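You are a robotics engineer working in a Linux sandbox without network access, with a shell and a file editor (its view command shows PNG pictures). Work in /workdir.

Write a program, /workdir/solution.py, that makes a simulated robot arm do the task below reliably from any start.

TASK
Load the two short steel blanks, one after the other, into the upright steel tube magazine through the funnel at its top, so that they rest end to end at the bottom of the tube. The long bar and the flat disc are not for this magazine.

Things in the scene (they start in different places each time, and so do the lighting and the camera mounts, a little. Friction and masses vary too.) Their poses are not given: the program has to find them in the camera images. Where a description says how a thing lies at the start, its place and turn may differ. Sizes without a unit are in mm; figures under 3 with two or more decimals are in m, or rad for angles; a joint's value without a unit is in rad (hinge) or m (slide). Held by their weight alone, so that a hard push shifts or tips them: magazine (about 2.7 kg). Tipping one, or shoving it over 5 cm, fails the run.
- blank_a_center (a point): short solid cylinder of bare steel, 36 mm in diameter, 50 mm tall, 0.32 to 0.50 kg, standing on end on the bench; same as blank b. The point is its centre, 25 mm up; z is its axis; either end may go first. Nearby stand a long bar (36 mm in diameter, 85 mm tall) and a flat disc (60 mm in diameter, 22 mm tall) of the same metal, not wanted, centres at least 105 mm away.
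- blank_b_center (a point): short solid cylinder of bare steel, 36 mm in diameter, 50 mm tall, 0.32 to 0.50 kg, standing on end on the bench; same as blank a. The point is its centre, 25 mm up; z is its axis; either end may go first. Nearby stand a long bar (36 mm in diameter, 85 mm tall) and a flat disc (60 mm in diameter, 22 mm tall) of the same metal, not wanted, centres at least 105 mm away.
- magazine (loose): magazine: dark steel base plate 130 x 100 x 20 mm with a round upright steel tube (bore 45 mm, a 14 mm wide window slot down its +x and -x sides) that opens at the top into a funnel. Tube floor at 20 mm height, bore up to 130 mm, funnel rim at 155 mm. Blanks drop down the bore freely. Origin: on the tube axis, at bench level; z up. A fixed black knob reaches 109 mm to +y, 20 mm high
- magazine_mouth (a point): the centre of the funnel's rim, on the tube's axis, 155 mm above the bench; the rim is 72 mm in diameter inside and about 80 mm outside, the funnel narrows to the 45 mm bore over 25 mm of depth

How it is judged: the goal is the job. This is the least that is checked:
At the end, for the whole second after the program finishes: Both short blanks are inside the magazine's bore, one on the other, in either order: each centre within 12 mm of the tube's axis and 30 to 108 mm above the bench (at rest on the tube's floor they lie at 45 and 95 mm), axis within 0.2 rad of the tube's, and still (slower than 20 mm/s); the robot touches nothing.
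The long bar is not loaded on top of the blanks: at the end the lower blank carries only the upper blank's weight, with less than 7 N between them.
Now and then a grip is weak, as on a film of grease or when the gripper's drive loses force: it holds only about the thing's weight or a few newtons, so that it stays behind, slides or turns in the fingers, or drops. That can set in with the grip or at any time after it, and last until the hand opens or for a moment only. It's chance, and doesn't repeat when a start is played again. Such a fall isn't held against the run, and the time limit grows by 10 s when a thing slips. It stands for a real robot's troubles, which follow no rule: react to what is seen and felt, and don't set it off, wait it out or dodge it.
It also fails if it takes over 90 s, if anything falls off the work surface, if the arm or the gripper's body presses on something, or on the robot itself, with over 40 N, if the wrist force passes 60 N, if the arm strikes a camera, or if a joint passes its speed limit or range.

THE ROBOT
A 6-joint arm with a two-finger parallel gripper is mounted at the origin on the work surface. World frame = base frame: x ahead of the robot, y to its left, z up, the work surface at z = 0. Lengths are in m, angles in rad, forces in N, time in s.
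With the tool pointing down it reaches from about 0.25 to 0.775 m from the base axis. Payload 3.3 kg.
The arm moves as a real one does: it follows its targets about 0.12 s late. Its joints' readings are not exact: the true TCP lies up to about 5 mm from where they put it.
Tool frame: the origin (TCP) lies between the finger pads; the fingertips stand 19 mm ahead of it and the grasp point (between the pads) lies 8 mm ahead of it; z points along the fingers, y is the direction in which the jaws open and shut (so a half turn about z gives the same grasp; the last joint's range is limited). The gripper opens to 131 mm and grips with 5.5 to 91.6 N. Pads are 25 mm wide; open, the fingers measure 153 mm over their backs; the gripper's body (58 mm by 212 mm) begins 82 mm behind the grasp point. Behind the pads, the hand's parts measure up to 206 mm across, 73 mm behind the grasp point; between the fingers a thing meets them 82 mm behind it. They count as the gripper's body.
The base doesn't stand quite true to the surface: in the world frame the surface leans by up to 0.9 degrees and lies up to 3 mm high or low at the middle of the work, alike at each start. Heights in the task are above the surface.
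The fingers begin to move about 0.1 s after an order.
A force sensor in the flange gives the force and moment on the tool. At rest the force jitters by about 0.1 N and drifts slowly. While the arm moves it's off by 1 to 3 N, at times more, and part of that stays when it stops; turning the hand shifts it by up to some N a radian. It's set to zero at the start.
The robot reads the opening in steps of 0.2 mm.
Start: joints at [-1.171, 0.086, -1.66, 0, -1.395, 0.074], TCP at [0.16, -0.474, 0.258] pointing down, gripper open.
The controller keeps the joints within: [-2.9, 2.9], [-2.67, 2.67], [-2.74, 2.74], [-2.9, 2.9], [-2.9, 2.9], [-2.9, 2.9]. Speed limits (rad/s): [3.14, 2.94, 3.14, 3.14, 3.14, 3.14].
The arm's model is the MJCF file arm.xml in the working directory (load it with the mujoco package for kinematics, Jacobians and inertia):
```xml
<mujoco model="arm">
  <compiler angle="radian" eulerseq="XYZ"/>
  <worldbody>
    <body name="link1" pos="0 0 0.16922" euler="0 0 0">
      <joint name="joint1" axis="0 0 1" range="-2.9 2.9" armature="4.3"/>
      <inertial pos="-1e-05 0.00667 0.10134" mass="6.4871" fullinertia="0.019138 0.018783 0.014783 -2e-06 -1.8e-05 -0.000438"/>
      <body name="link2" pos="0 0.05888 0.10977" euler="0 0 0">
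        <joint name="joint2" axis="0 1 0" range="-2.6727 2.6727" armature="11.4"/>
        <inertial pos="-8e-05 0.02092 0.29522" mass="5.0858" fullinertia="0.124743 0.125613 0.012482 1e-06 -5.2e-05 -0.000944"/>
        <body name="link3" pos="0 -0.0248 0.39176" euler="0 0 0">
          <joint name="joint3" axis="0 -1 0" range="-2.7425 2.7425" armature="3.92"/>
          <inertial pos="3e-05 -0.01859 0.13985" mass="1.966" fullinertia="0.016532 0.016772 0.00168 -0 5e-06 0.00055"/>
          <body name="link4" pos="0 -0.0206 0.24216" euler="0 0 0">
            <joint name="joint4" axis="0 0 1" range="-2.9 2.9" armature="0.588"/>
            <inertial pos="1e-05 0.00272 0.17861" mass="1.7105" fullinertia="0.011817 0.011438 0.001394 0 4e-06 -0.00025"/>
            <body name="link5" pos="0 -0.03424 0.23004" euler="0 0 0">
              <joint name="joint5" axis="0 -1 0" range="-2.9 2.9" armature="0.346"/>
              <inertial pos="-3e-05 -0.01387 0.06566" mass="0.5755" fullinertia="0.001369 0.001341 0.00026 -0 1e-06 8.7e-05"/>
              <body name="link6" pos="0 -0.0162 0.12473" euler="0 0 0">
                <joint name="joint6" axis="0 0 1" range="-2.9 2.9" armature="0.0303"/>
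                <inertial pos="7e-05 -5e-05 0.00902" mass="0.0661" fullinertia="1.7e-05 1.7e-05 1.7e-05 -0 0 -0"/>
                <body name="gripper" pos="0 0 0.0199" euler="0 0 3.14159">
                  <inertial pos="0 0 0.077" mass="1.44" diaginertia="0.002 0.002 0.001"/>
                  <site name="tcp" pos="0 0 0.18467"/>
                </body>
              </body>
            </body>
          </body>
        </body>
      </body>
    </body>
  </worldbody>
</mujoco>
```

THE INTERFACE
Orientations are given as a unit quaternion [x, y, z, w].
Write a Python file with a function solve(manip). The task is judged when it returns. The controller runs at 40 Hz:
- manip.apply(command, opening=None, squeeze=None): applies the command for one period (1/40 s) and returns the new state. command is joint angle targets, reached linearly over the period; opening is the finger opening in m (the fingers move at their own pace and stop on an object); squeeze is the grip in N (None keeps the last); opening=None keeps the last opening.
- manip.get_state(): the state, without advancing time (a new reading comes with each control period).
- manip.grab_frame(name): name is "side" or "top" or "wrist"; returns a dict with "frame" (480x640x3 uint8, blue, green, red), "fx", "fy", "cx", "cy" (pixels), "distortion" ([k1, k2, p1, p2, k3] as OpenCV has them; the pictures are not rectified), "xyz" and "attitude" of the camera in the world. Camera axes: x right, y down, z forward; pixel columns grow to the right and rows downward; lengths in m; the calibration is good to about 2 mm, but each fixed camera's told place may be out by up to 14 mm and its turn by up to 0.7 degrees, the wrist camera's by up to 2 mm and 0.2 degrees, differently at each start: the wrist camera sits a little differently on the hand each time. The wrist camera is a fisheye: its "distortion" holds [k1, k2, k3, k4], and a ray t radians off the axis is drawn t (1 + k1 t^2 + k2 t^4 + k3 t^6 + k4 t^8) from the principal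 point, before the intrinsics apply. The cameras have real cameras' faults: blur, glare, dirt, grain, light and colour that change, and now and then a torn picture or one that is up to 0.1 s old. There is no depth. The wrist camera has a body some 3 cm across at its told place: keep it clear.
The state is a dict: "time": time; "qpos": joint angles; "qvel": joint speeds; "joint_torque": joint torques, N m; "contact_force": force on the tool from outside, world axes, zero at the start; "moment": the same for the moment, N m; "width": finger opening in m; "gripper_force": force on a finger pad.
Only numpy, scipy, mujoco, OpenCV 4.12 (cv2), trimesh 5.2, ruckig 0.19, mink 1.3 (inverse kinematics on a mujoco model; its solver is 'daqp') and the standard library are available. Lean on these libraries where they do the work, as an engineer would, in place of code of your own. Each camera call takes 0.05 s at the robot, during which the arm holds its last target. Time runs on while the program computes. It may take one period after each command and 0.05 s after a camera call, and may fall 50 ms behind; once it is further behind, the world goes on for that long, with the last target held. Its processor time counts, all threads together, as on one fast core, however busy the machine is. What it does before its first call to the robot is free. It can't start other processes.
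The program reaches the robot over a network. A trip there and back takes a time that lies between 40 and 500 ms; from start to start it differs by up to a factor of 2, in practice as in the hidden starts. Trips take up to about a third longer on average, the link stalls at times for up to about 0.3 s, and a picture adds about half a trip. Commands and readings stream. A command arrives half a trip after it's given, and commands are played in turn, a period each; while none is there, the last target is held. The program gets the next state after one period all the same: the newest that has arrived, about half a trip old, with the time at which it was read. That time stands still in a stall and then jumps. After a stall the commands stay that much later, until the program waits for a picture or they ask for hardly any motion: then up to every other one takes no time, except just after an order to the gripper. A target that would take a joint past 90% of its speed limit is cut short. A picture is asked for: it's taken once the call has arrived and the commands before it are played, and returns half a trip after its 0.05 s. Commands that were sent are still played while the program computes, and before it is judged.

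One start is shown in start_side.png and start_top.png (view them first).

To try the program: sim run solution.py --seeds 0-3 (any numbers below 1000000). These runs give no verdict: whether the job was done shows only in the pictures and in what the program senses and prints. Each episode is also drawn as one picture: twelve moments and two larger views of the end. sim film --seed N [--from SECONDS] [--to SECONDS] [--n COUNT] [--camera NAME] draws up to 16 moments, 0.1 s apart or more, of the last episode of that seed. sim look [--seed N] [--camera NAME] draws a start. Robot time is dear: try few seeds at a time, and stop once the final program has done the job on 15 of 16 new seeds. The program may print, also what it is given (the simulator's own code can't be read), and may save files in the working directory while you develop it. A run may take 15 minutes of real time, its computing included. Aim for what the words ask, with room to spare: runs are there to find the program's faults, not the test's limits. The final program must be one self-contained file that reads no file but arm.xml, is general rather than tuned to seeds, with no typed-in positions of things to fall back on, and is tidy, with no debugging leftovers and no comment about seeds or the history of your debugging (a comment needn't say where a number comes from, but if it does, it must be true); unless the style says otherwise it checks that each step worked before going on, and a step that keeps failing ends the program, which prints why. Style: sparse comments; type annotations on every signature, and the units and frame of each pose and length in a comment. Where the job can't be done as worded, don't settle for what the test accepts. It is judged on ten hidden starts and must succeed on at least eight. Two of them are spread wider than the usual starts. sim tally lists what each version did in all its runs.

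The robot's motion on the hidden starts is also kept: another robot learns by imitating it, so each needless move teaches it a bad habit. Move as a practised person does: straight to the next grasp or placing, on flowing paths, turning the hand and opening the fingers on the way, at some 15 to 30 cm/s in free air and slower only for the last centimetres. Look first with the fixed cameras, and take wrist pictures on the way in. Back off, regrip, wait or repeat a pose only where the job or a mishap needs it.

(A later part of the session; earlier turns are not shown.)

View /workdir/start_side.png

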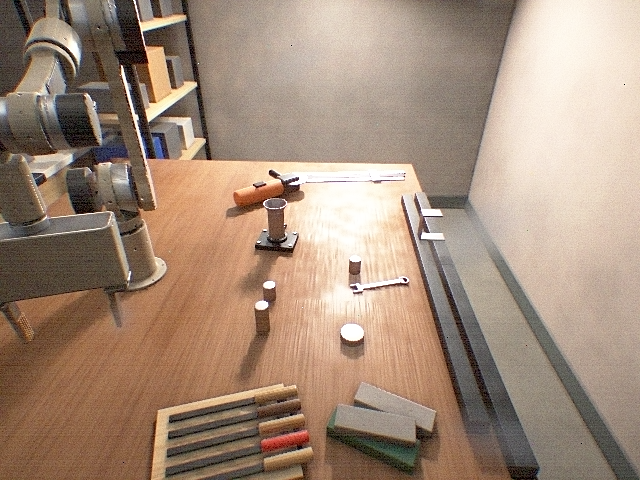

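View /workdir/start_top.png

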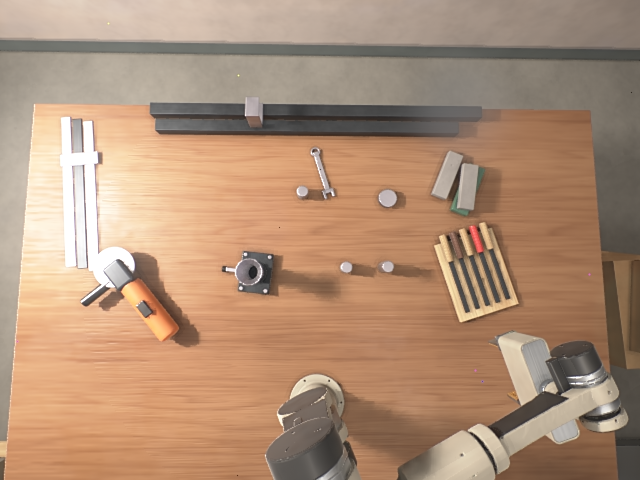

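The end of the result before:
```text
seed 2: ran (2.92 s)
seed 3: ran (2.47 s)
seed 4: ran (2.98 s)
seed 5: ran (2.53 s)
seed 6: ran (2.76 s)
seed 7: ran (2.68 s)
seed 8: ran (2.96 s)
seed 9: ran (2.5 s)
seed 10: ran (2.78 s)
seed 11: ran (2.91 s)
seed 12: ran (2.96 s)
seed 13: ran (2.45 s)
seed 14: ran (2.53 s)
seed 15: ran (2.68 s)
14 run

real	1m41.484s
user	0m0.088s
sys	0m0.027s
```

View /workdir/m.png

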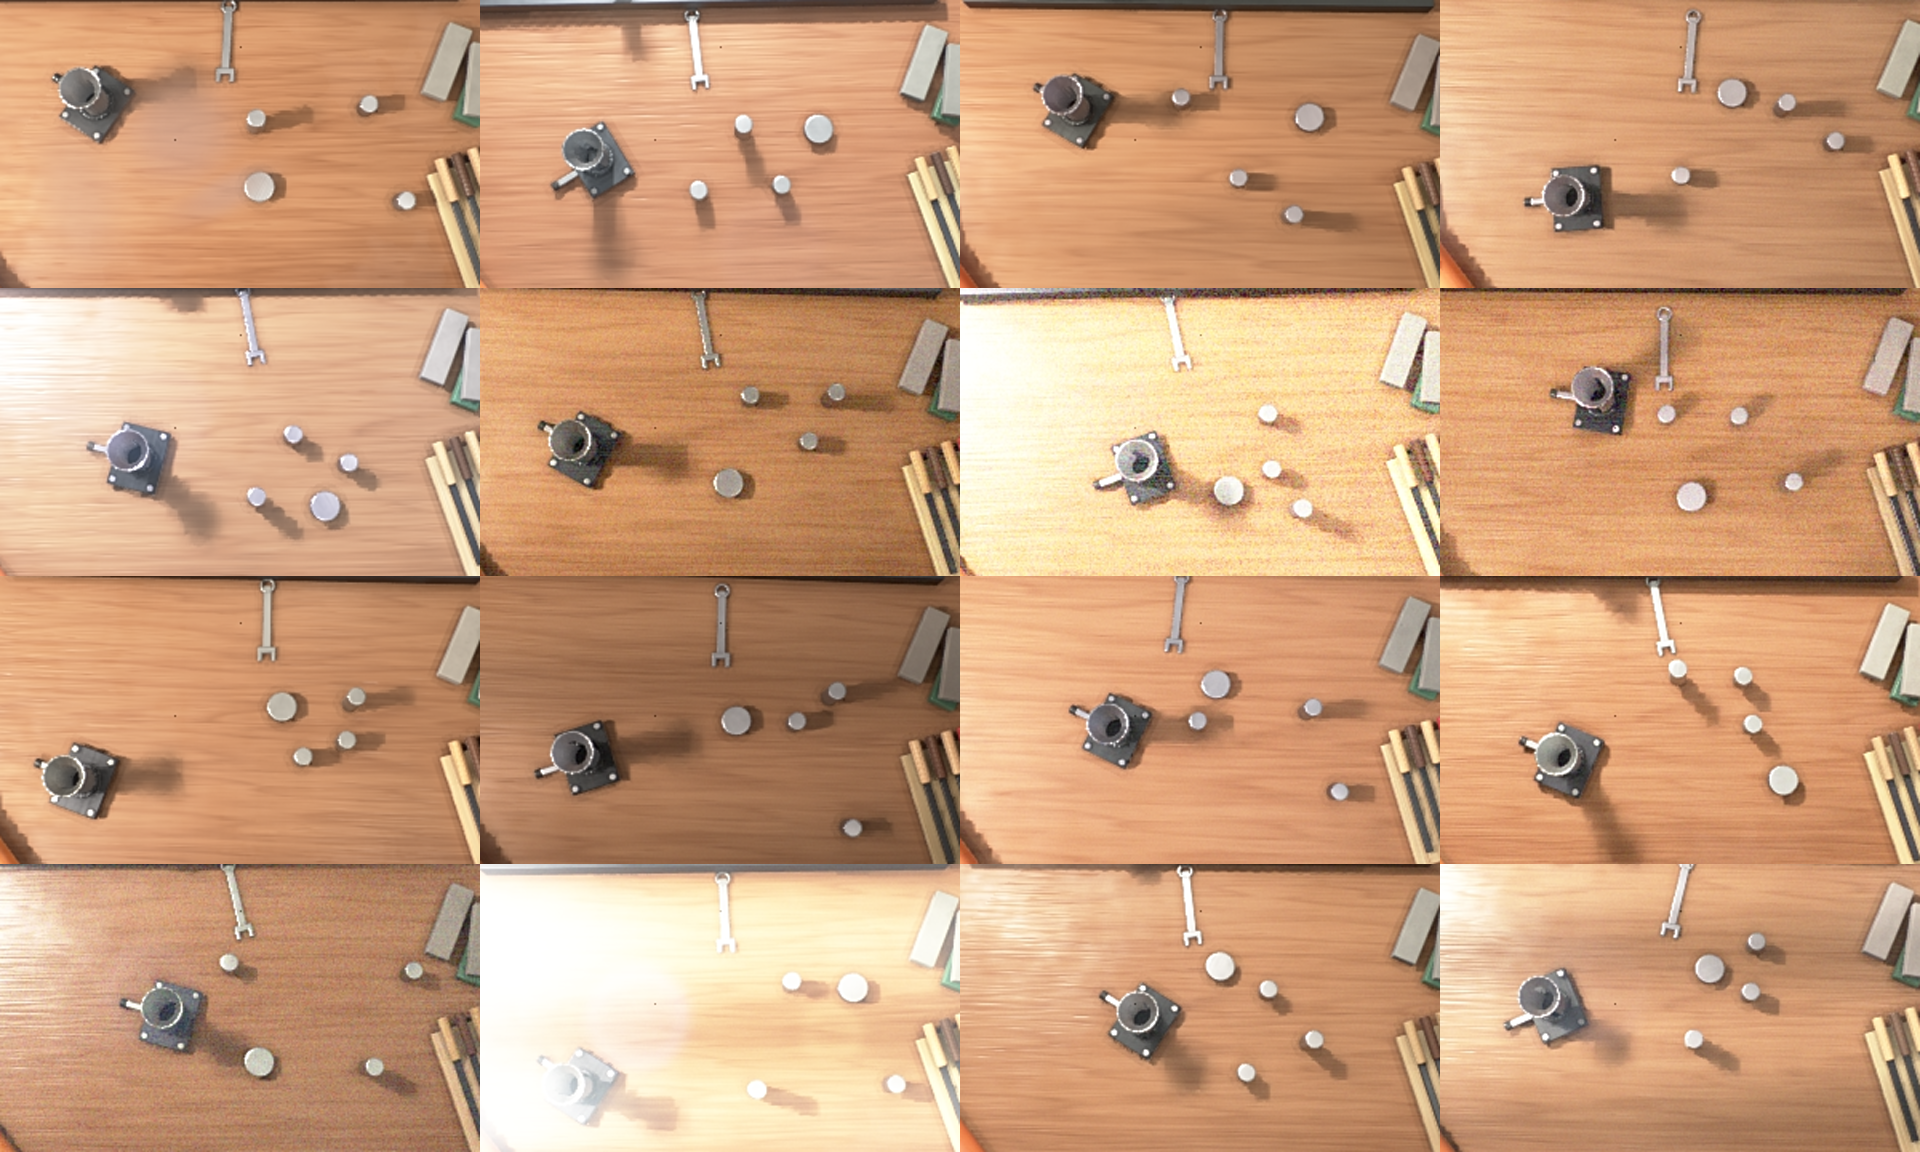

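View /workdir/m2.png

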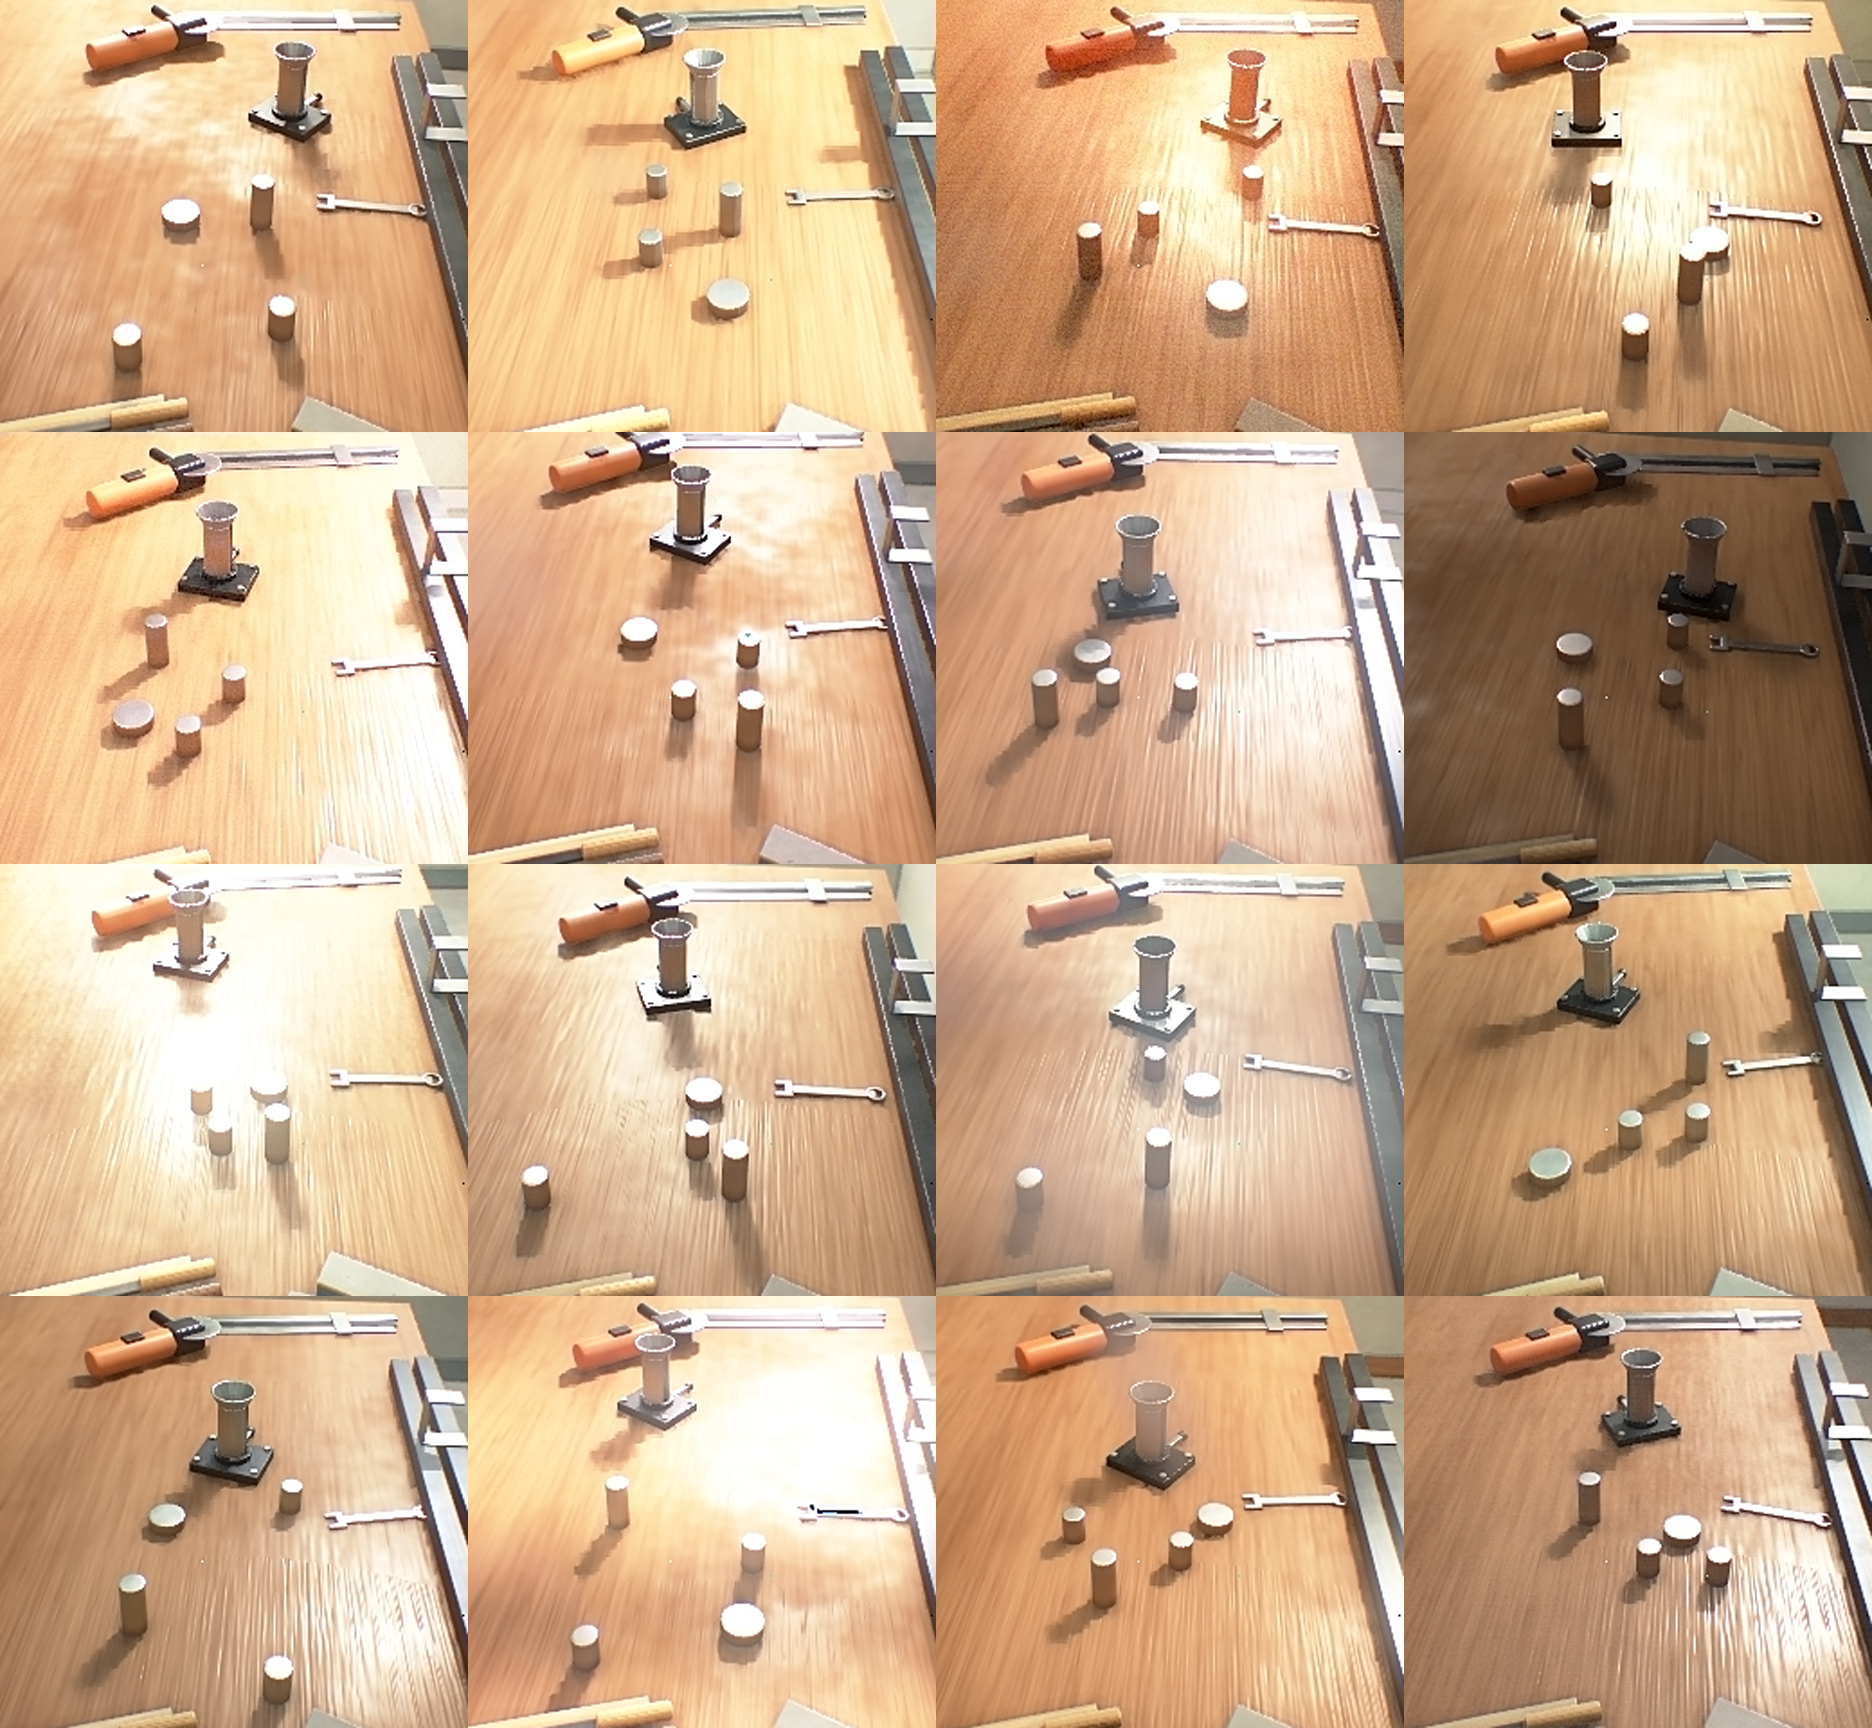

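```bash
cd /workdir; cat > dev/vis.py <<'E'
from __future__ import annotations
import itertools
from dataclasses import dataclass
import cv2, numpy as np
from scipy.spatial.transform import Rotation
from scipy.optimize import least_squares
Array=np.ndarray
UP=np.array([0.,0.,1.])
BLANK=(0.018,0.050); BAR=(0.018,0.085); DISC=(0.030,0.022)
RIM_Z=0.155
class View:
    def __init__(self, shot):
        self.image=shot['frame']
        self.K=np.array([[shot['fx'],0,shot['cx']],[0,shot['fy'],shot['cy']],[0,0,1.]])
        self.D=np.array(shot['distortion'],float)
        self.eye=np.array(shot['xyz'],float)
        self.R=Rotation.from_quat(shot['attitude']).as_matrix()
        self.lens=cv2.fisheye if len(self.D)==4 else cv2
        img=cv2.GaussianBlur(self.image.astype(np.float32),(0,0),0.8)
        img=cv2.transform(img,np.array([[.3,.4,.3],[.9,0,-.9],[-.3,.6,-.3]],np.float32))
        gx=cv2.Sobel(img,cv2.CV_32F,1,0,scale=1/8); gy=cv2.Sobel(img,cv2.CV_32F,0,1,scale=1/8)
        one=np.ones((1,3),np.float32)
        xx,yy,xy=(cv2.transform(a*b,one) for a,b in((gx,gx),(gy,gy),(gx,gy)))
        e=xx+yy
        floor=cv2.blur(np.sqrt(e),(15,15))**2+1.0
        self.edges=np.dstack([xx-yy,2*xy])/(e+1.5*floor)[...,None]
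    def project(self,P):
        c=(P-self.eye)@self.R
        return self.lens.projectPoints(c.reshape(-1,1,3),np.zeros(3),np.zeros(3),self.K,self.D)[0].reshape(-1,2)
    def lift(self,px,z):
        u=self.lens.undistortPoints(np.array(px,float).reshape(1,1,2),self.K,self.D).ravel()
        d=self.R@np.append(u,1)
        return self.eye+d*(z-self.eye[2])/d[2]
    def trace(self,outline):
        P,T=outline
        a,b=np.split(self.project(np.vstack([P,P+1e-4*T])),2)
        t=b-a; t/=np.linalg.norm(t,axis=1,keepdims=True)+1e-12
        return a,np.c_[t[:,1],-t[:,0]]
    def match(self,outline,reach):
        px,n=self.trace(outline)
        w=np.c_[n[:,0]**2-n[:,1]**2,2*n[:,0]*n[:,1]].astype(np.float32)
        size=(2*reach+1,)*2
        acc=np.zeros(size,np.float32)
        pad=reach+2
        for p,k in zip(px,w):
            acc+=cv2.getRectSubPix(self.e0,size,tuple(p))*k[0]+cv2.getRectSubPix(self.e1,size,tuple(p))*k[1]
        return acc/len(px)
E
cat > dev/z.py <<'E'
import pickle,cv2,numpy as np,sys
sys.path.insert(0,'dev')
from vis import *
ims=[]
for k,c,(x,y) in [(13,'top',(170,160)),(6,'top',(190,160)),(8,'side',(220,160)),(2,'side',(220,160)),(13,'side',(220,160)),(7,'side',(220,160))]:
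    v=View(pickle.load(open(f'data/cap{k}.pkl','rb'))[c][0])
    e=v.edges; h=np.dstack([(np.arctan2(e[...,1],e[...,0])/np.pi*90)%180,np.full(e.shape[:2],255),np.linalg.norm(e,axis=2)*255]).astype(np.uint8)
    ims.append(cv2.resize(cv2.cvtColor(h,cv2.COLOR_HSV2BGR)[y:y+200,x:x+280],None,fx=2.2,fy=2.2))
cv2.imwrite('m.png',np.vstack([np.hstack(ims[:3]),np.hstack(ims[3:])]))
E
python dev/z.py
```

View /workdir/m.png

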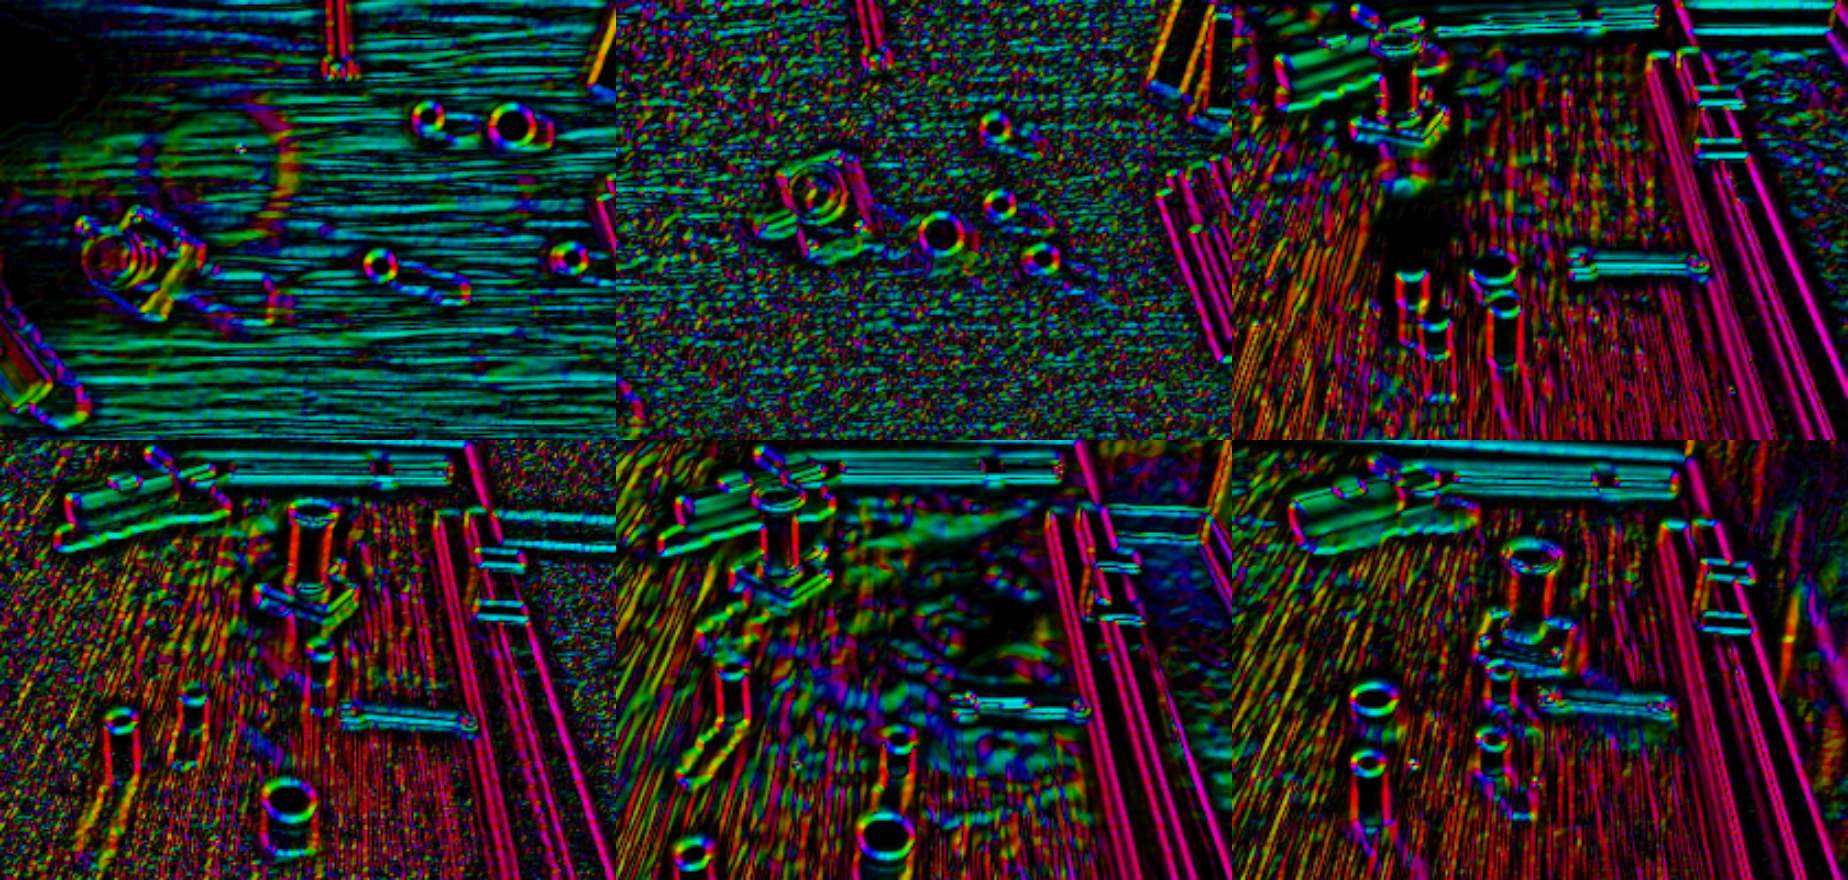

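```bash
cd /workdir; python - <<'E'
s=open('dev/vis.py').read()
s=s[:s.index('    def match')]
s+='''    def match(self,outline,reach):
        px,n=self.trace(outline)
        px=np.rint(px).astype(int)
        lo=px.min(0); size=px.max(0)-lo+1
        kernel=np.zeros((size[1],size[0],2),np.float32)
        np.add.at(kernel,(px[:,1]-lo[1],px[:,0]-lo[0]),np.c_[n[:,0]**2-n[:,1]**2,2*n[:,0]*n[:,1]]/len(px))
        patch=cv2.warpAffine(self.edges,np.float32([[1,0,reach-lo[0]],[0,1,reach-lo[1]]]),tuple(int(s) for s in size+2*reach),flags=cv2.INTER_NEAREST)
        return cv2.matchTemplate(patch,kernel,cv2.TM_CCORR)

def join(*parts):
    return np.vstack([p[0] for p in parts]),np.vstack([p[1] for p in parts])
def segment(a,b,step=0.002):
    n=max(2,int(np.linalg.norm(b-a)/step))
    return np.linspace(a,b,n+2)[1:-1],np.tile((b-a)/np.linalg.norm(b-a),(n,1))
def arc(c,axis,r,eye,half=False):
    u=eye-c; u=u-axis*(u@axis); u/=np.linalg.norm(u); v=np.cross(axis,u)
    span=np.pi*(0.42 if half else 1)
    a=np.linspace(-span,span,int(2*span*r/0.002),endpoint=False)[:,None]
    return c+r*(np.cos(a)*u+np.sin(a)*v),np.cos(a)*v-np.sin(a)*u
def flanks(a,b,r,eye):
    axis=(b-a)/np.linalg.norm(b-a)
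    u=eye-a; u=u-axis*(u@axis); d=np.linalg.norm(u); u/=d
    c=min(r/d,1.); v=np.cross(axis,u)*np.sqrt(1-c*c)
    foreshort=max(d/np.linalg.norm(eye-a),0.05)
    return join(*(segment(a+r*(c*u+s*v),b+r*(c*u+s*v),0.002/foreshort) for s in(-1,1)))
def cylinder(centre,shape,eye,axis=UP):
    r,h=shape
    axis=axis if axis@(eye-centre)>0 else -axis
    near,far=centre+axis*h/2,centre-axis*h/2
    return join(arc(near,axis,r,eye,half=axis@(eye-near)<0),arc(far,axis,r,eye,True),flanks(far,near,r,eye))
def plate(foot,yaw):
    c=foot+Rotation.from_euler('z',yaw).apply([[.065,.05,.02],[-.065,.05,.02],[-.065,-.05,.02],[.065,-.05,.02]])
    return join(*(segment(c[i-1],c[i]) for i in range(4)))
def tube(foot,eye):
    return join(arc(foot+UP*RIM_Z,UP,0.039,eye),flanks(foot+UP*0.03,foot+UP*0.13,0.027,eye))
def peaks(score,count,gap):
    best=(score>=cv2.dilate(score,np.ones((2*gap+1,)*2,np.uint8)))
    r,c=np.nonzero(best); o=np.argsort(-score[r,c])[:count]
    return [(float(score[r[i],c[i]]),np.array([c[i],r[i]])-score.shape[0]//2) for i in o]
def reachable(p): return 0.22<np.hypot(*p[:2])<0.80 and p[0]>0.1
def spot(view,score,anchor,count):
    px=view.project(anchor)[0]
    out=[(s,view.lift(px+d,anchor[2])) for s,d in peaks(score,6*count,6)]
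    return [(s,p) for s,p in out if reachable(p)][:count]
def slack(score,n=1): return cv2.dilate(score,np.ones((2*n+1,)*2,np.uint8))
def survey(top,side):
    mid=top.lift(top.K[:2,2],0); W=170; R=22
    yaws=np.arange(0,np.pi,np.pi/18)
    plates=np.max([top.match(plate(mid,y),W) for y in yaws],0)
    mags=[]
    for s,p in spot(top,plates,mid+UP*.02,4):
        foot=p*[1,1,0]
        rim=top.match(arc(foot+UP*RIM_Z,UP,.039,top.eye),3)
        (sr,d),=peaks(rim,1,3)
        foot=top.lift(top.project(foot+UP*RIM_Z)[0]+d,RIM_Z)*[1,1,0]
        mags.append((foot,s+sr+slack(side.match(tube(foot,side.eye),R),2)))
    foot,magmap=max(mags,key=lambda m:m[1].max())
    print('  mags',[round(float(m[1].max()),2) for m in mags],foot.round(3))
    def options(shape,kinds,count):
        anchor=mid+UP*shape[1]; out=[]
        for s,p in spot(top,top.match(arc(anchor,UP,shape[0],top.eye),W),anchor,count):
            if np.linalg.norm((p-foot)[:2])<0.07: continue
            cs=[top.lift(top.project(p)[0],k[1])-UP*k[1]/2 for k in kinds]
            out.append([(c,s+slack(side.match(cylinder(c,k,side.eye),R))) for c,k in zip(cs,kinds)])
            print('    ',round(s,2),p.round(3),[round(float(o[1].max()-s),2) for o in out[-1]])
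        return out
    disc,discmap=max((o[0] for o in options(DISC,[DISC],3)),key=lambda o:o[1].max())
    rods=[o for o in options(BLANK,[BLANK,BAR],8) if np.linalg.norm((o[0][0]-disc)[:2])>0.05]
    res=[]
    for i,j in itertools.combinations(range(len(rods)),2):
        for k in set(range(len(rods)))-{i,j}:
            t=magmap+discmap+rods[i][0][1]+rods[j][0][1]+rods[k][1][1]
            res.append((float(t.max()),i,j,k,peaks(t,1,R)[0][1]))
    res.sort(key=lambda r:-r[0]); print('  ',res[:2], 'MARGIN',round(res[0][0]-res[1][0],2))
    _,i,j,k,d=res[0]
    return foot,disc,[rods[i][0][0],rods[j][0][0]],rods[k][1][0],d
'''
open('dev/vis.py','w').write(s)
E
cat > dev/t1.py <<'E'
import pickle,cv2,numpy as np,sys,time
sys.path.insert(0,'dev')
from vis import *
cv2.setNumThreads(1)
ims=[]
for k in range(16):
    d=pickle.load(open(f'data/cap{k}.pkl','rb')); print(k)
    t=time.process_time(); top=View(d['top'][0]); side=View(d['side'][0]); t1=time.process_time()
    foot,disc,bl,bar,sh=survey(top,side); print('   t',t1-t,time.process_time()-t1)
    im=cv2.resize(side.image,None,fx=2,fy=2,interpolation=cv2.INTER_CUBIC)
    for o,c in [(tube(foot,side.eye),(0,255,255)),(cylinder(disc,DISC,side.eye),(255,0,0)),(cylinder(bar,BAR,side.eye),(0,0,255))]+[(cylinder(b,BLANK,side.eye),(0,255,0)) for b in bl]:
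        for p in (side.project(o[0])+sh)*2+.5: im[int(round(p[1])),int(round(p[0]))]=c
    ims.append(im[320:800,400:880])
cv2.imwrite('m.png',np.vstack([np.hstack(ims[i:i+4]) for i in range(0,16,4)]))
E
python dev/t1.py
```

View /workdir/m.png

```text
0
  mags [0.78, 0.61, 0.56, 0.48] [ 0.329 -0.483  0.   ]
     0.81 [ 0.479 -0.039  0.022] [0.61]
     0.39 [ 0.68  -0.409  0.022] [0.2]
     0.35 [ 0.609 -0.045  0.022] [0.17]
     0.78 [ 0.614 -0.038  0.05 ] [0.48, 0.57]
     0.78 [ 0.448 -0.329  0.05 ] [0.67, 0.59]
     0.78 [ 0.64  -0.261  0.05 ] [0.68, 0.55]
     0.47 [ 0.642 -0.318  0.05 ] [0.61, 0.5]
     0.4 [ 0.619 -0.136  0.05 ] [0.38, 0.51]
     0.36 [0.67 0.3  0.05] [0.26, 0.3]
     0.35 [ 0.474 -0.026  0.05 ] [0.27, 0.21]
     0.35 [ 0.61  -0.095  0.05 ] [0.48, 0.55]
   [(6.3150200843811035, 1, 2, 0, array([-5,  1])), (5.806087017059326, 1, 2, 3, array([-4,  1]))] MARGIN 0.51
   t 0.10101534499999998 0.8906440040000001
1
  mags [1.68, 0.78, 0.76, 0.56] [0.53 0.27 0.  ]
     0.82 [ 0.583 -0.181  0.022] [0.67]
     0.38 [ 0.672 -0.386  0.022] [0.27]
     0.81 [0.458 0.066 0.05 ] [0.55, 0.36]
     0.81 [ 0.592 -0.029  0.05 ] [0.53, 0.66]
     0.8 [ 0.467 -0.099  0.05 ] [0.53, 0.33]
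     0.46 [0.29  0.554 0.05 ] [0.18, 0.13]
     0.43 [0.395 0.048 0.05 ] [0.22, 0.16]
     0.43 [ 0.401 -0.119  0.05 ] [0.23, 0.24]
     0.36 [ 0.588 -0.174  0.05 ] [0.25, 0.35]
     0.34 [0.423 0.054 0.05 ] [0.54, 0.34]
   [(7.018044471740723, 0, 2, 1, array([4, 9])), (6.507428169250488, 0, 1, 2, array([3, 9]))] MARGIN 0.51
   t 0.052784622000000336 0.8625063979999998
2
  mags [0.78, 1.61, 0.55, 0.48] [0.629 0.272 0.   ]
     0.81 [ 0.617 -0.204  0.022] [0.59]
     0.41 [0.207 0.411 0.022] [0.23]
     0.77 [ 0.416 -0.168  0.05 ] [0.57, 0.65]
     0.77 [ 0.488 -0.058  0.05 ] [0.5, 0.43]
     0.77 [0.65  0.058 0.05 ] [0.55, 0.47]
     0.42 [ 0.479 -0.118  0.05 ] [0.49, 0.41]
     0.38 [0.299 0.536 0.05 ] [0.19, 0.17]
     0.38 [ 0.401 -0.271  0.05 ] [0.36, 0.53]
     0.35 [ 0.605 -0.19   0.05 ] [0.2, 0.26]
   [(7.020003318786621, 1, 2, 0, array([1, 3])), (6.575204372406006, 0, 2, 1, array([1, 3]))] MARGIN 0.44
   t 0.04828289099999994 0.7627826600000005
3
  mags [0.77, 1.23, 1.54, 0.9] [0.427 0.225 0.   ]
     0.82 [ 0.65  -0.086  0.022] [0.31]
     0.39 [ 0.623 -0.203  0.022] [0.14]
     0.33 [0.466 0.127 0.022] [0.3]
     0.78 [0.476 0.016 0.05 ] [0.46, 0.42]
     0.78 [ 0.551 -0.295  0.05 ] [0.61, 0.59]
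     0.77 [ 0.63  -0.198  0.05 ] [0.48, 0.48]
     0.47 [ 0.468 -0.045  0.05 ] [0.45, 0.37]
     0.41 [0.301 0.527 0.05 ] [0.25, 0.17]
     0.41 [ 0.542 -0.356  0.05 ] [0.51, 0.56]
     0.41 [ 0.616 -0.298  0.05 ] [0.36, 0.36]
   [(6.5556182861328125, 0, 1, 2, array([2, 1])), (5.912276268005371, 1, 2, 0, array([2, 1]))] MARGIN 0.64
   t 0.0452123999999996 0.8145465830000003
4
  mags [0.75, 1.47, 0.74, 0.62] [0.502 0.201 0.   ]
     0.82 [ 0.398 -0.17   0.022] [0.56]
     0.37 [ 0.676 -0.409  0.022] [0.22]
     0.34 [0.191 0.432 0.022] [0.29]
     0.77 [ 0.482 -0.217  0.05 ] [0.61, 0.45]
     0.75 [ 0.541 -0.108  0.05 ] [0.57, 0.39]
     0.75 [ 0.42  -0.032  0.05 ] [0.54, 0.69]
     0.48 [0.29  0.521 0.05 ] [0.15, 0.15]
     0.47 [ 0.502 -0.148  0.05 ] [0.59, 0.4]
     0.43 [ 0.443 -0.253  0.05 ] [0.58, 0.42]
     0.34 [ 0.35  -0.105  0.05 ] [0.25, 0.26]
   [(7.001126289367676, 0, 1, 2, array([-2, -1])), (6.481111526489258, 0, 2, 1, array([-1,  0]))] MARGIN 0.52
   t 0.057523425000000294 0.818484754
5
  mags [0.71, 1.58, 0.55, 0.5] [0.532 0.273 0.   ]
     0.76 [ 0.467 -0.021  0.022] [0.61]
     0.4 [ 0.651 -0.24   0.022] [0.25]
     0.37 [0.222 0.412 0.022] [0.23]
     0.75 [ 0.656 -0.238  0.05 ] [0.54, 0.67]
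     0.73 [ 0.552 -0.182  0.05 ] [0.65, 0.6]
     0.68 [ 0.646 -0.061  0.05 ] [0.54, 0.45]
     0.41 [ 0.543 -0.237  0.05 ] [0.61, 0.59]
     0.36 [0.57  0.351 0.05 ] [0.28, 0.3]
     0.35 [ 0.465 -0.005  0.05 ] [0.24, 0.22]
     0.35 [ 0.637 -0.123  0.05 ] [0.55, 0.47]
   [(6.975613117218018, 1, 2, 0, array([-1, -2])), (6.449191570281982, 1, 5, 0, array([ 1, -2]))] MARGIN 0.53
   t 0.03994433999999991 0.8214215510000002
6
  mags [1.6, 0.74, 0.64, 0.44] [0.509 0.122 0.   ]
     0.8 [ 0.455 -0.05   0.022] [0.53]
     0.36 [ 0.688 -0.403  0.022] [0.21]
     0.79 [ 0.496 -0.137  0.05 ] [0.6, 0.47]
     0.79 [ 0.61  -0.132  0.05 ] [0.6, 0.49]
     0.78 [ 0.414 -0.193  0.05 ] [0.57, 0.69]
     0.43 [0.302 0.53  0.05 ] [0.16, 0.14]
     0.35 [0.715 0.04  0.05 ] [0.22, 0.24]
     0.34 [ 0.582 -0.179  0.05 ] [0.57, 0.45]
     0.33 [ 0.447 -0.058  0.05 ] [0.61, 0.23]
   [(7.177486896514893, 0, 1, 2, array([-8,  1])), (6.6176438331604, 0, 2, 1, array([-8,  2]))] MARGIN 0.56
   t 0.06741964999999972 0.8348514350000009
7
  mags [1.57, 0.68, 0.57, 0.59] [0.626 0.153 0.   ]
     0.82 [ 0.433 -0.033  0.022] [0.61]
     0.39 [ 0.679 -0.415  0.022] [0.25]
     0.79 [ 0.463 -0.235  0.05 ] [0.54, 0.66]
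     0.79 [0.593 0.021 0.05 ] [0.57, 0.42]
     0.78 [ 0.593 -0.123  0.05 ] [0.62, 0.37]
     0.39 [0.797 0.028 0.05 ] [0.18, 0.17]
     0.37 [ 0.422 -0.02   0.05 ] [0.22, 0.14]
     0.31 [ 0.665 -0.393  0.05 ] [0.2, 0.23]
     0.31 [ 0.512 -0.314  0.05 ] [0.23, 0.28]
   [(7.216325759887695, 1, 2, 0, array([ 4, -3])), (6.628677845001221, 0, 2, 1, array([ 5, -3]))] MARGIN 0.59
   t 0.0694934509999996 0.8281161600000004
8
  mags [0.82, 1.35, 0.5, 0.48] [0.426 0.33  0.   ]
     0.82 [ 0.588 -0.062  0.022] [0.4]
     0.4 [ 0.679 -0.409  0.022] [0.26]
     0.36 [ 0.613 -0.201  0.022] [0.17]
     0.8 [ 0.486 -0.104  0.05 ] [0.49, 0.32]
     0.79 [ 0.521 -0.191  0.05 ] [0.48, 0.42]
     0.76 [ 0.608 -0.209  0.05 ] [0.49, 0.61]
     0.39 [ 0.522 -0.244  0.05 ] [0.45, 0.4]
     0.36 [ 0.58  -0.048  0.05 ] [0.23, 0.23]
     0.34 [0.23  0.383 0.05 ] [0.2, 0.23]
     0.33 [ 0.271 -0.458  0.05 ] [0.14, 0.16]
   [(6.404367446899414, 0, 1, 2, array([-3, -2])), (6.040966033935547, 1, 2, 0, array([-3, -2]))] MARGIN 0.36
   t 0.046123110999999994 0.8250418509999999
9
  mags [1.66, 0.75, 0.67, 0.51] [0.477 0.25  0.   ]
     0.84 [ 0.56  -0.047  0.022] [0.57]
     0.38 [ 0.679 -0.419  0.022] [0.24]
     0.37 [ 0.624 -0.245  0.022] [0.22]
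     0.79 [ 0.556 -0.169  0.05 ] [0.6, 0.45]
     0.79 [ 0.619 -0.25   0.05 ] [0.5, 0.65]
     0.78 [ 0.348 -0.282  0.05 ] [0.62, 0.54]
     0.44 [ 0.563 -0.227  0.05 ] [0.52, 0.63]
     0.36 [ 0.552 -0.034  0.05 ] [0.27, 0.29]
     0.34 [ 0.676 -0.016  0.05 ] [0.19, 0.21]
     0.33 [ 0.549 -0.568  0.05 ] [0.15, 0.14]
   [(7.3057475090026855, 0, 2, 1, array([-1,  3])), (6.685063362121582, 1, 2, 0, array([-1,  3]))] MARGIN 0.62
   t 0.06725484899999934 0.8188572470000004
10
  mags [1.6, 0.68, 0.68, 0.51] [0.508 0.162 0.   ]
     0.81 [ 0.611 -0.033  0.022] [0.57]
     0.4 [ 0.673 -0.403  0.022] [0.22]
     0.36 [ 0.569 -0.225  0.022] [0.2]
     0.81 [0.53  0.001 0.05 ] [0.63, 0.52]
     0.76 [ 0.564 -0.23   0.05 ] [0.51, 0.65]
     0.75 [ 0.396 -0.286  0.05 ] [0.54, 0.47]
     0.41 [ 0.394 -0.34   0.05 ] [0.47, 0.4]
     0.37 [ 0.602 -0.023  0.05 ] [0.27, 0.45]
     0.37 [ 0.528 -0.057  0.05 ] [0.56, 0.47]
     0.35 [ 0.563 -0.32   0.05 ] [0.39, 0.44]
   [(7.141831398010254, 0, 2, 1, array([-1, -5])), (6.58933162689209, 0, 1, 2, array([-1, -5]))] MARGIN 0.55
   t 0.06292435899999838 0.7972600430000014
11
  mags [0.75, 1.58, 0.54, 0.83] [0.478 0.227 0.   ]
     0.85 [ 0.44  -0.203  0.022] [0.61]
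     0.38 [ 0.667 -0.395  0.022] [0.23]
     0.36 [0.165 0.438 0.022] [0.27]
     0.81 [ 0.647 -0.122  0.05 ] [0.59, 0.43]
     0.81 [ 0.55 -0.14  0.05] [0.62, 0.43]
     0.79 [0.66 0.01 0.05] [0.53, 0.65]
     0.38 [ 0.611 -0.141  0.05 ] [0.61, 0.41]
     0.36 [ 0.445 -0.189  0.05 ] [0.27, 0.17]
     0.35 [0.703 0.033 0.05 ] [0.55, 0.66]
     0.35 [ 0.502 -0.171  0.05 ] [0.59, 0.43]
   [(7.3052449226379395, 0, 1, 2, array([-5,  2])), (6.5163469314575195, 0, 2, 1, array([-6,  2]))] MARGIN 0.79
   t 0.051182453000000905 0.845824618
12
  mags [0.73, 1.44, 0.42, 0.36] [0.548 0.158 0.   ]
     0.82 [ 0.456 -0.023  0.022] [0.58]
     0.42 [0.205 0.44  0.022] [0.31]
     0.4 [0.304 0.553 0.022] [0.37]
     0.81 [ 0.439 -0.251  0.05 ] [0.58, 0.65]
     0.79 [0.657 0.037 0.05 ] [0.63, 0.53]
     0.75 [ 0.635 -0.336  0.05 ] [0.62, 0.54]
     0.49 [0.297 0.534 0.05 ] [0.15, 0.14]
     0.4 [ 0.63  -0.005  0.05 ] [0.62, 0.51]
     0.38 [ 0.461 -0.009  0.05 ] [0.24, 0.17]
     0.37 [0.716 0.007 0.05 ] [0.2, 0.18]
   [(7.098788261413574, 1, 2, 0, array([-7,  2])), (6.460937023162842, 0, 1, 2, array([-6,  1]))] MARGIN 0.64
   t 0.08406693999999959 0.7947807339999997
13
  mags [0.82, 1.33, 0.59, 0.54] [0.389 0.305 0.   ]
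     0.86 [ 0.591 -0.256  0.022] [0.63]
     0.46 [0.185 0.413 0.022] [0.25]
     0.39 [ 0.664 -0.408  0.022] [0.23]
     0.84 [ 0.381 -0.054  0.05 ] [0.5, 0.65]
     0.82 [ 0.601 -0.128  0.05 ] [0.54, 0.57]
     0.81 [ 0.393 -0.33   0.05 ] [0.65, 0.47]
     0.36 [ 0.58  -0.173  0.05 ] [0.58, 0.56]
     0.35 [ 0.346 -0.158  0.05 ] [0.23, 0.22]
     0.33 [ 0.369 -0.092  0.05 ] [0.48, 0.62]
   [(7.126173973083496, 1, 2, 0, array([6, 0])), (6.558433532714844, 0, 2, 1, array([6, 0]))] MARGIN 0.57
   t 0.04082848800000072 0.7869553069999995
14
  mags [1.57, 0.58, 0.72, 0.65] [0.521 0.138 0.   ]
     0.84 [ 0.637 -0.013  0.022] [0.62]
     0.49 [0.183 0.446 0.022] [0.29]
     0.37 [0.285 0.556 0.022] [0.37]
     0.84 [ 0.418 -0.069  0.05 ] [0.61, 0.39]
     0.81 [ 0.586 -0.113  0.05 ] [0.66, 0.45]
     0.8 [ 0.487 -0.203  0.05 ] [0.57, 0.68]
     0.51 [ 0.424 -0.253  0.05 ] [0.28, 0.22]
     0.49 [0.284 0.531 0.05 ] [0.17, 0.15]
     0.45 [ 0.551 -0.139  0.05 ] [0.64, 0.41]
     0.43 [ 0.381 -0.098  0.05 ] [0.58, 0.37]
   [(7.423218727111816, 0, 1, 2, array([-1,  2])), (6.818264007568359, 1, 2, 0, array([-2,  2]))] MARGIN 0.6
   t 0.050242171000000724 0.8130772349999997
15
  mags [1.57, 0.7, 0.54, 0.54] [0.535 0.265 0.   ]
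     0.84 [ 0.62  -0.05   0.022] [0.6]
     0.46 [0.184 0.436 0.022] [0.33]
     0.8 [ 0.472 -0.02   0.05 ] [0.56, 0.69]
     0.78 [ 0.571 -0.133  0.05 ] [0.63, 0.49]
     0.75 [ 0.672 -0.141  0.05 ] [0.55, 0.46]
     0.44 [ 0.54  -0.175  0.05 ] [0.6, 0.43]
     0.41 [ 0.644 -0.183  0.05 ] [0.52, 0.42]
     0.39 [ 0.429 -0.091  0.05 ] [0.52, 0.61]
     0.36 [ 0.617 -0.036  0.05 ] [0.25, 0.25]
   [(7.208957672119141, 1, 2, 0, array([-2,  7])), (6.61548376083374, 0, 2, 1, array([-1,  8]))] MARGIN 0.59
   t 0.061352378000000485 0.8055967380000002
```

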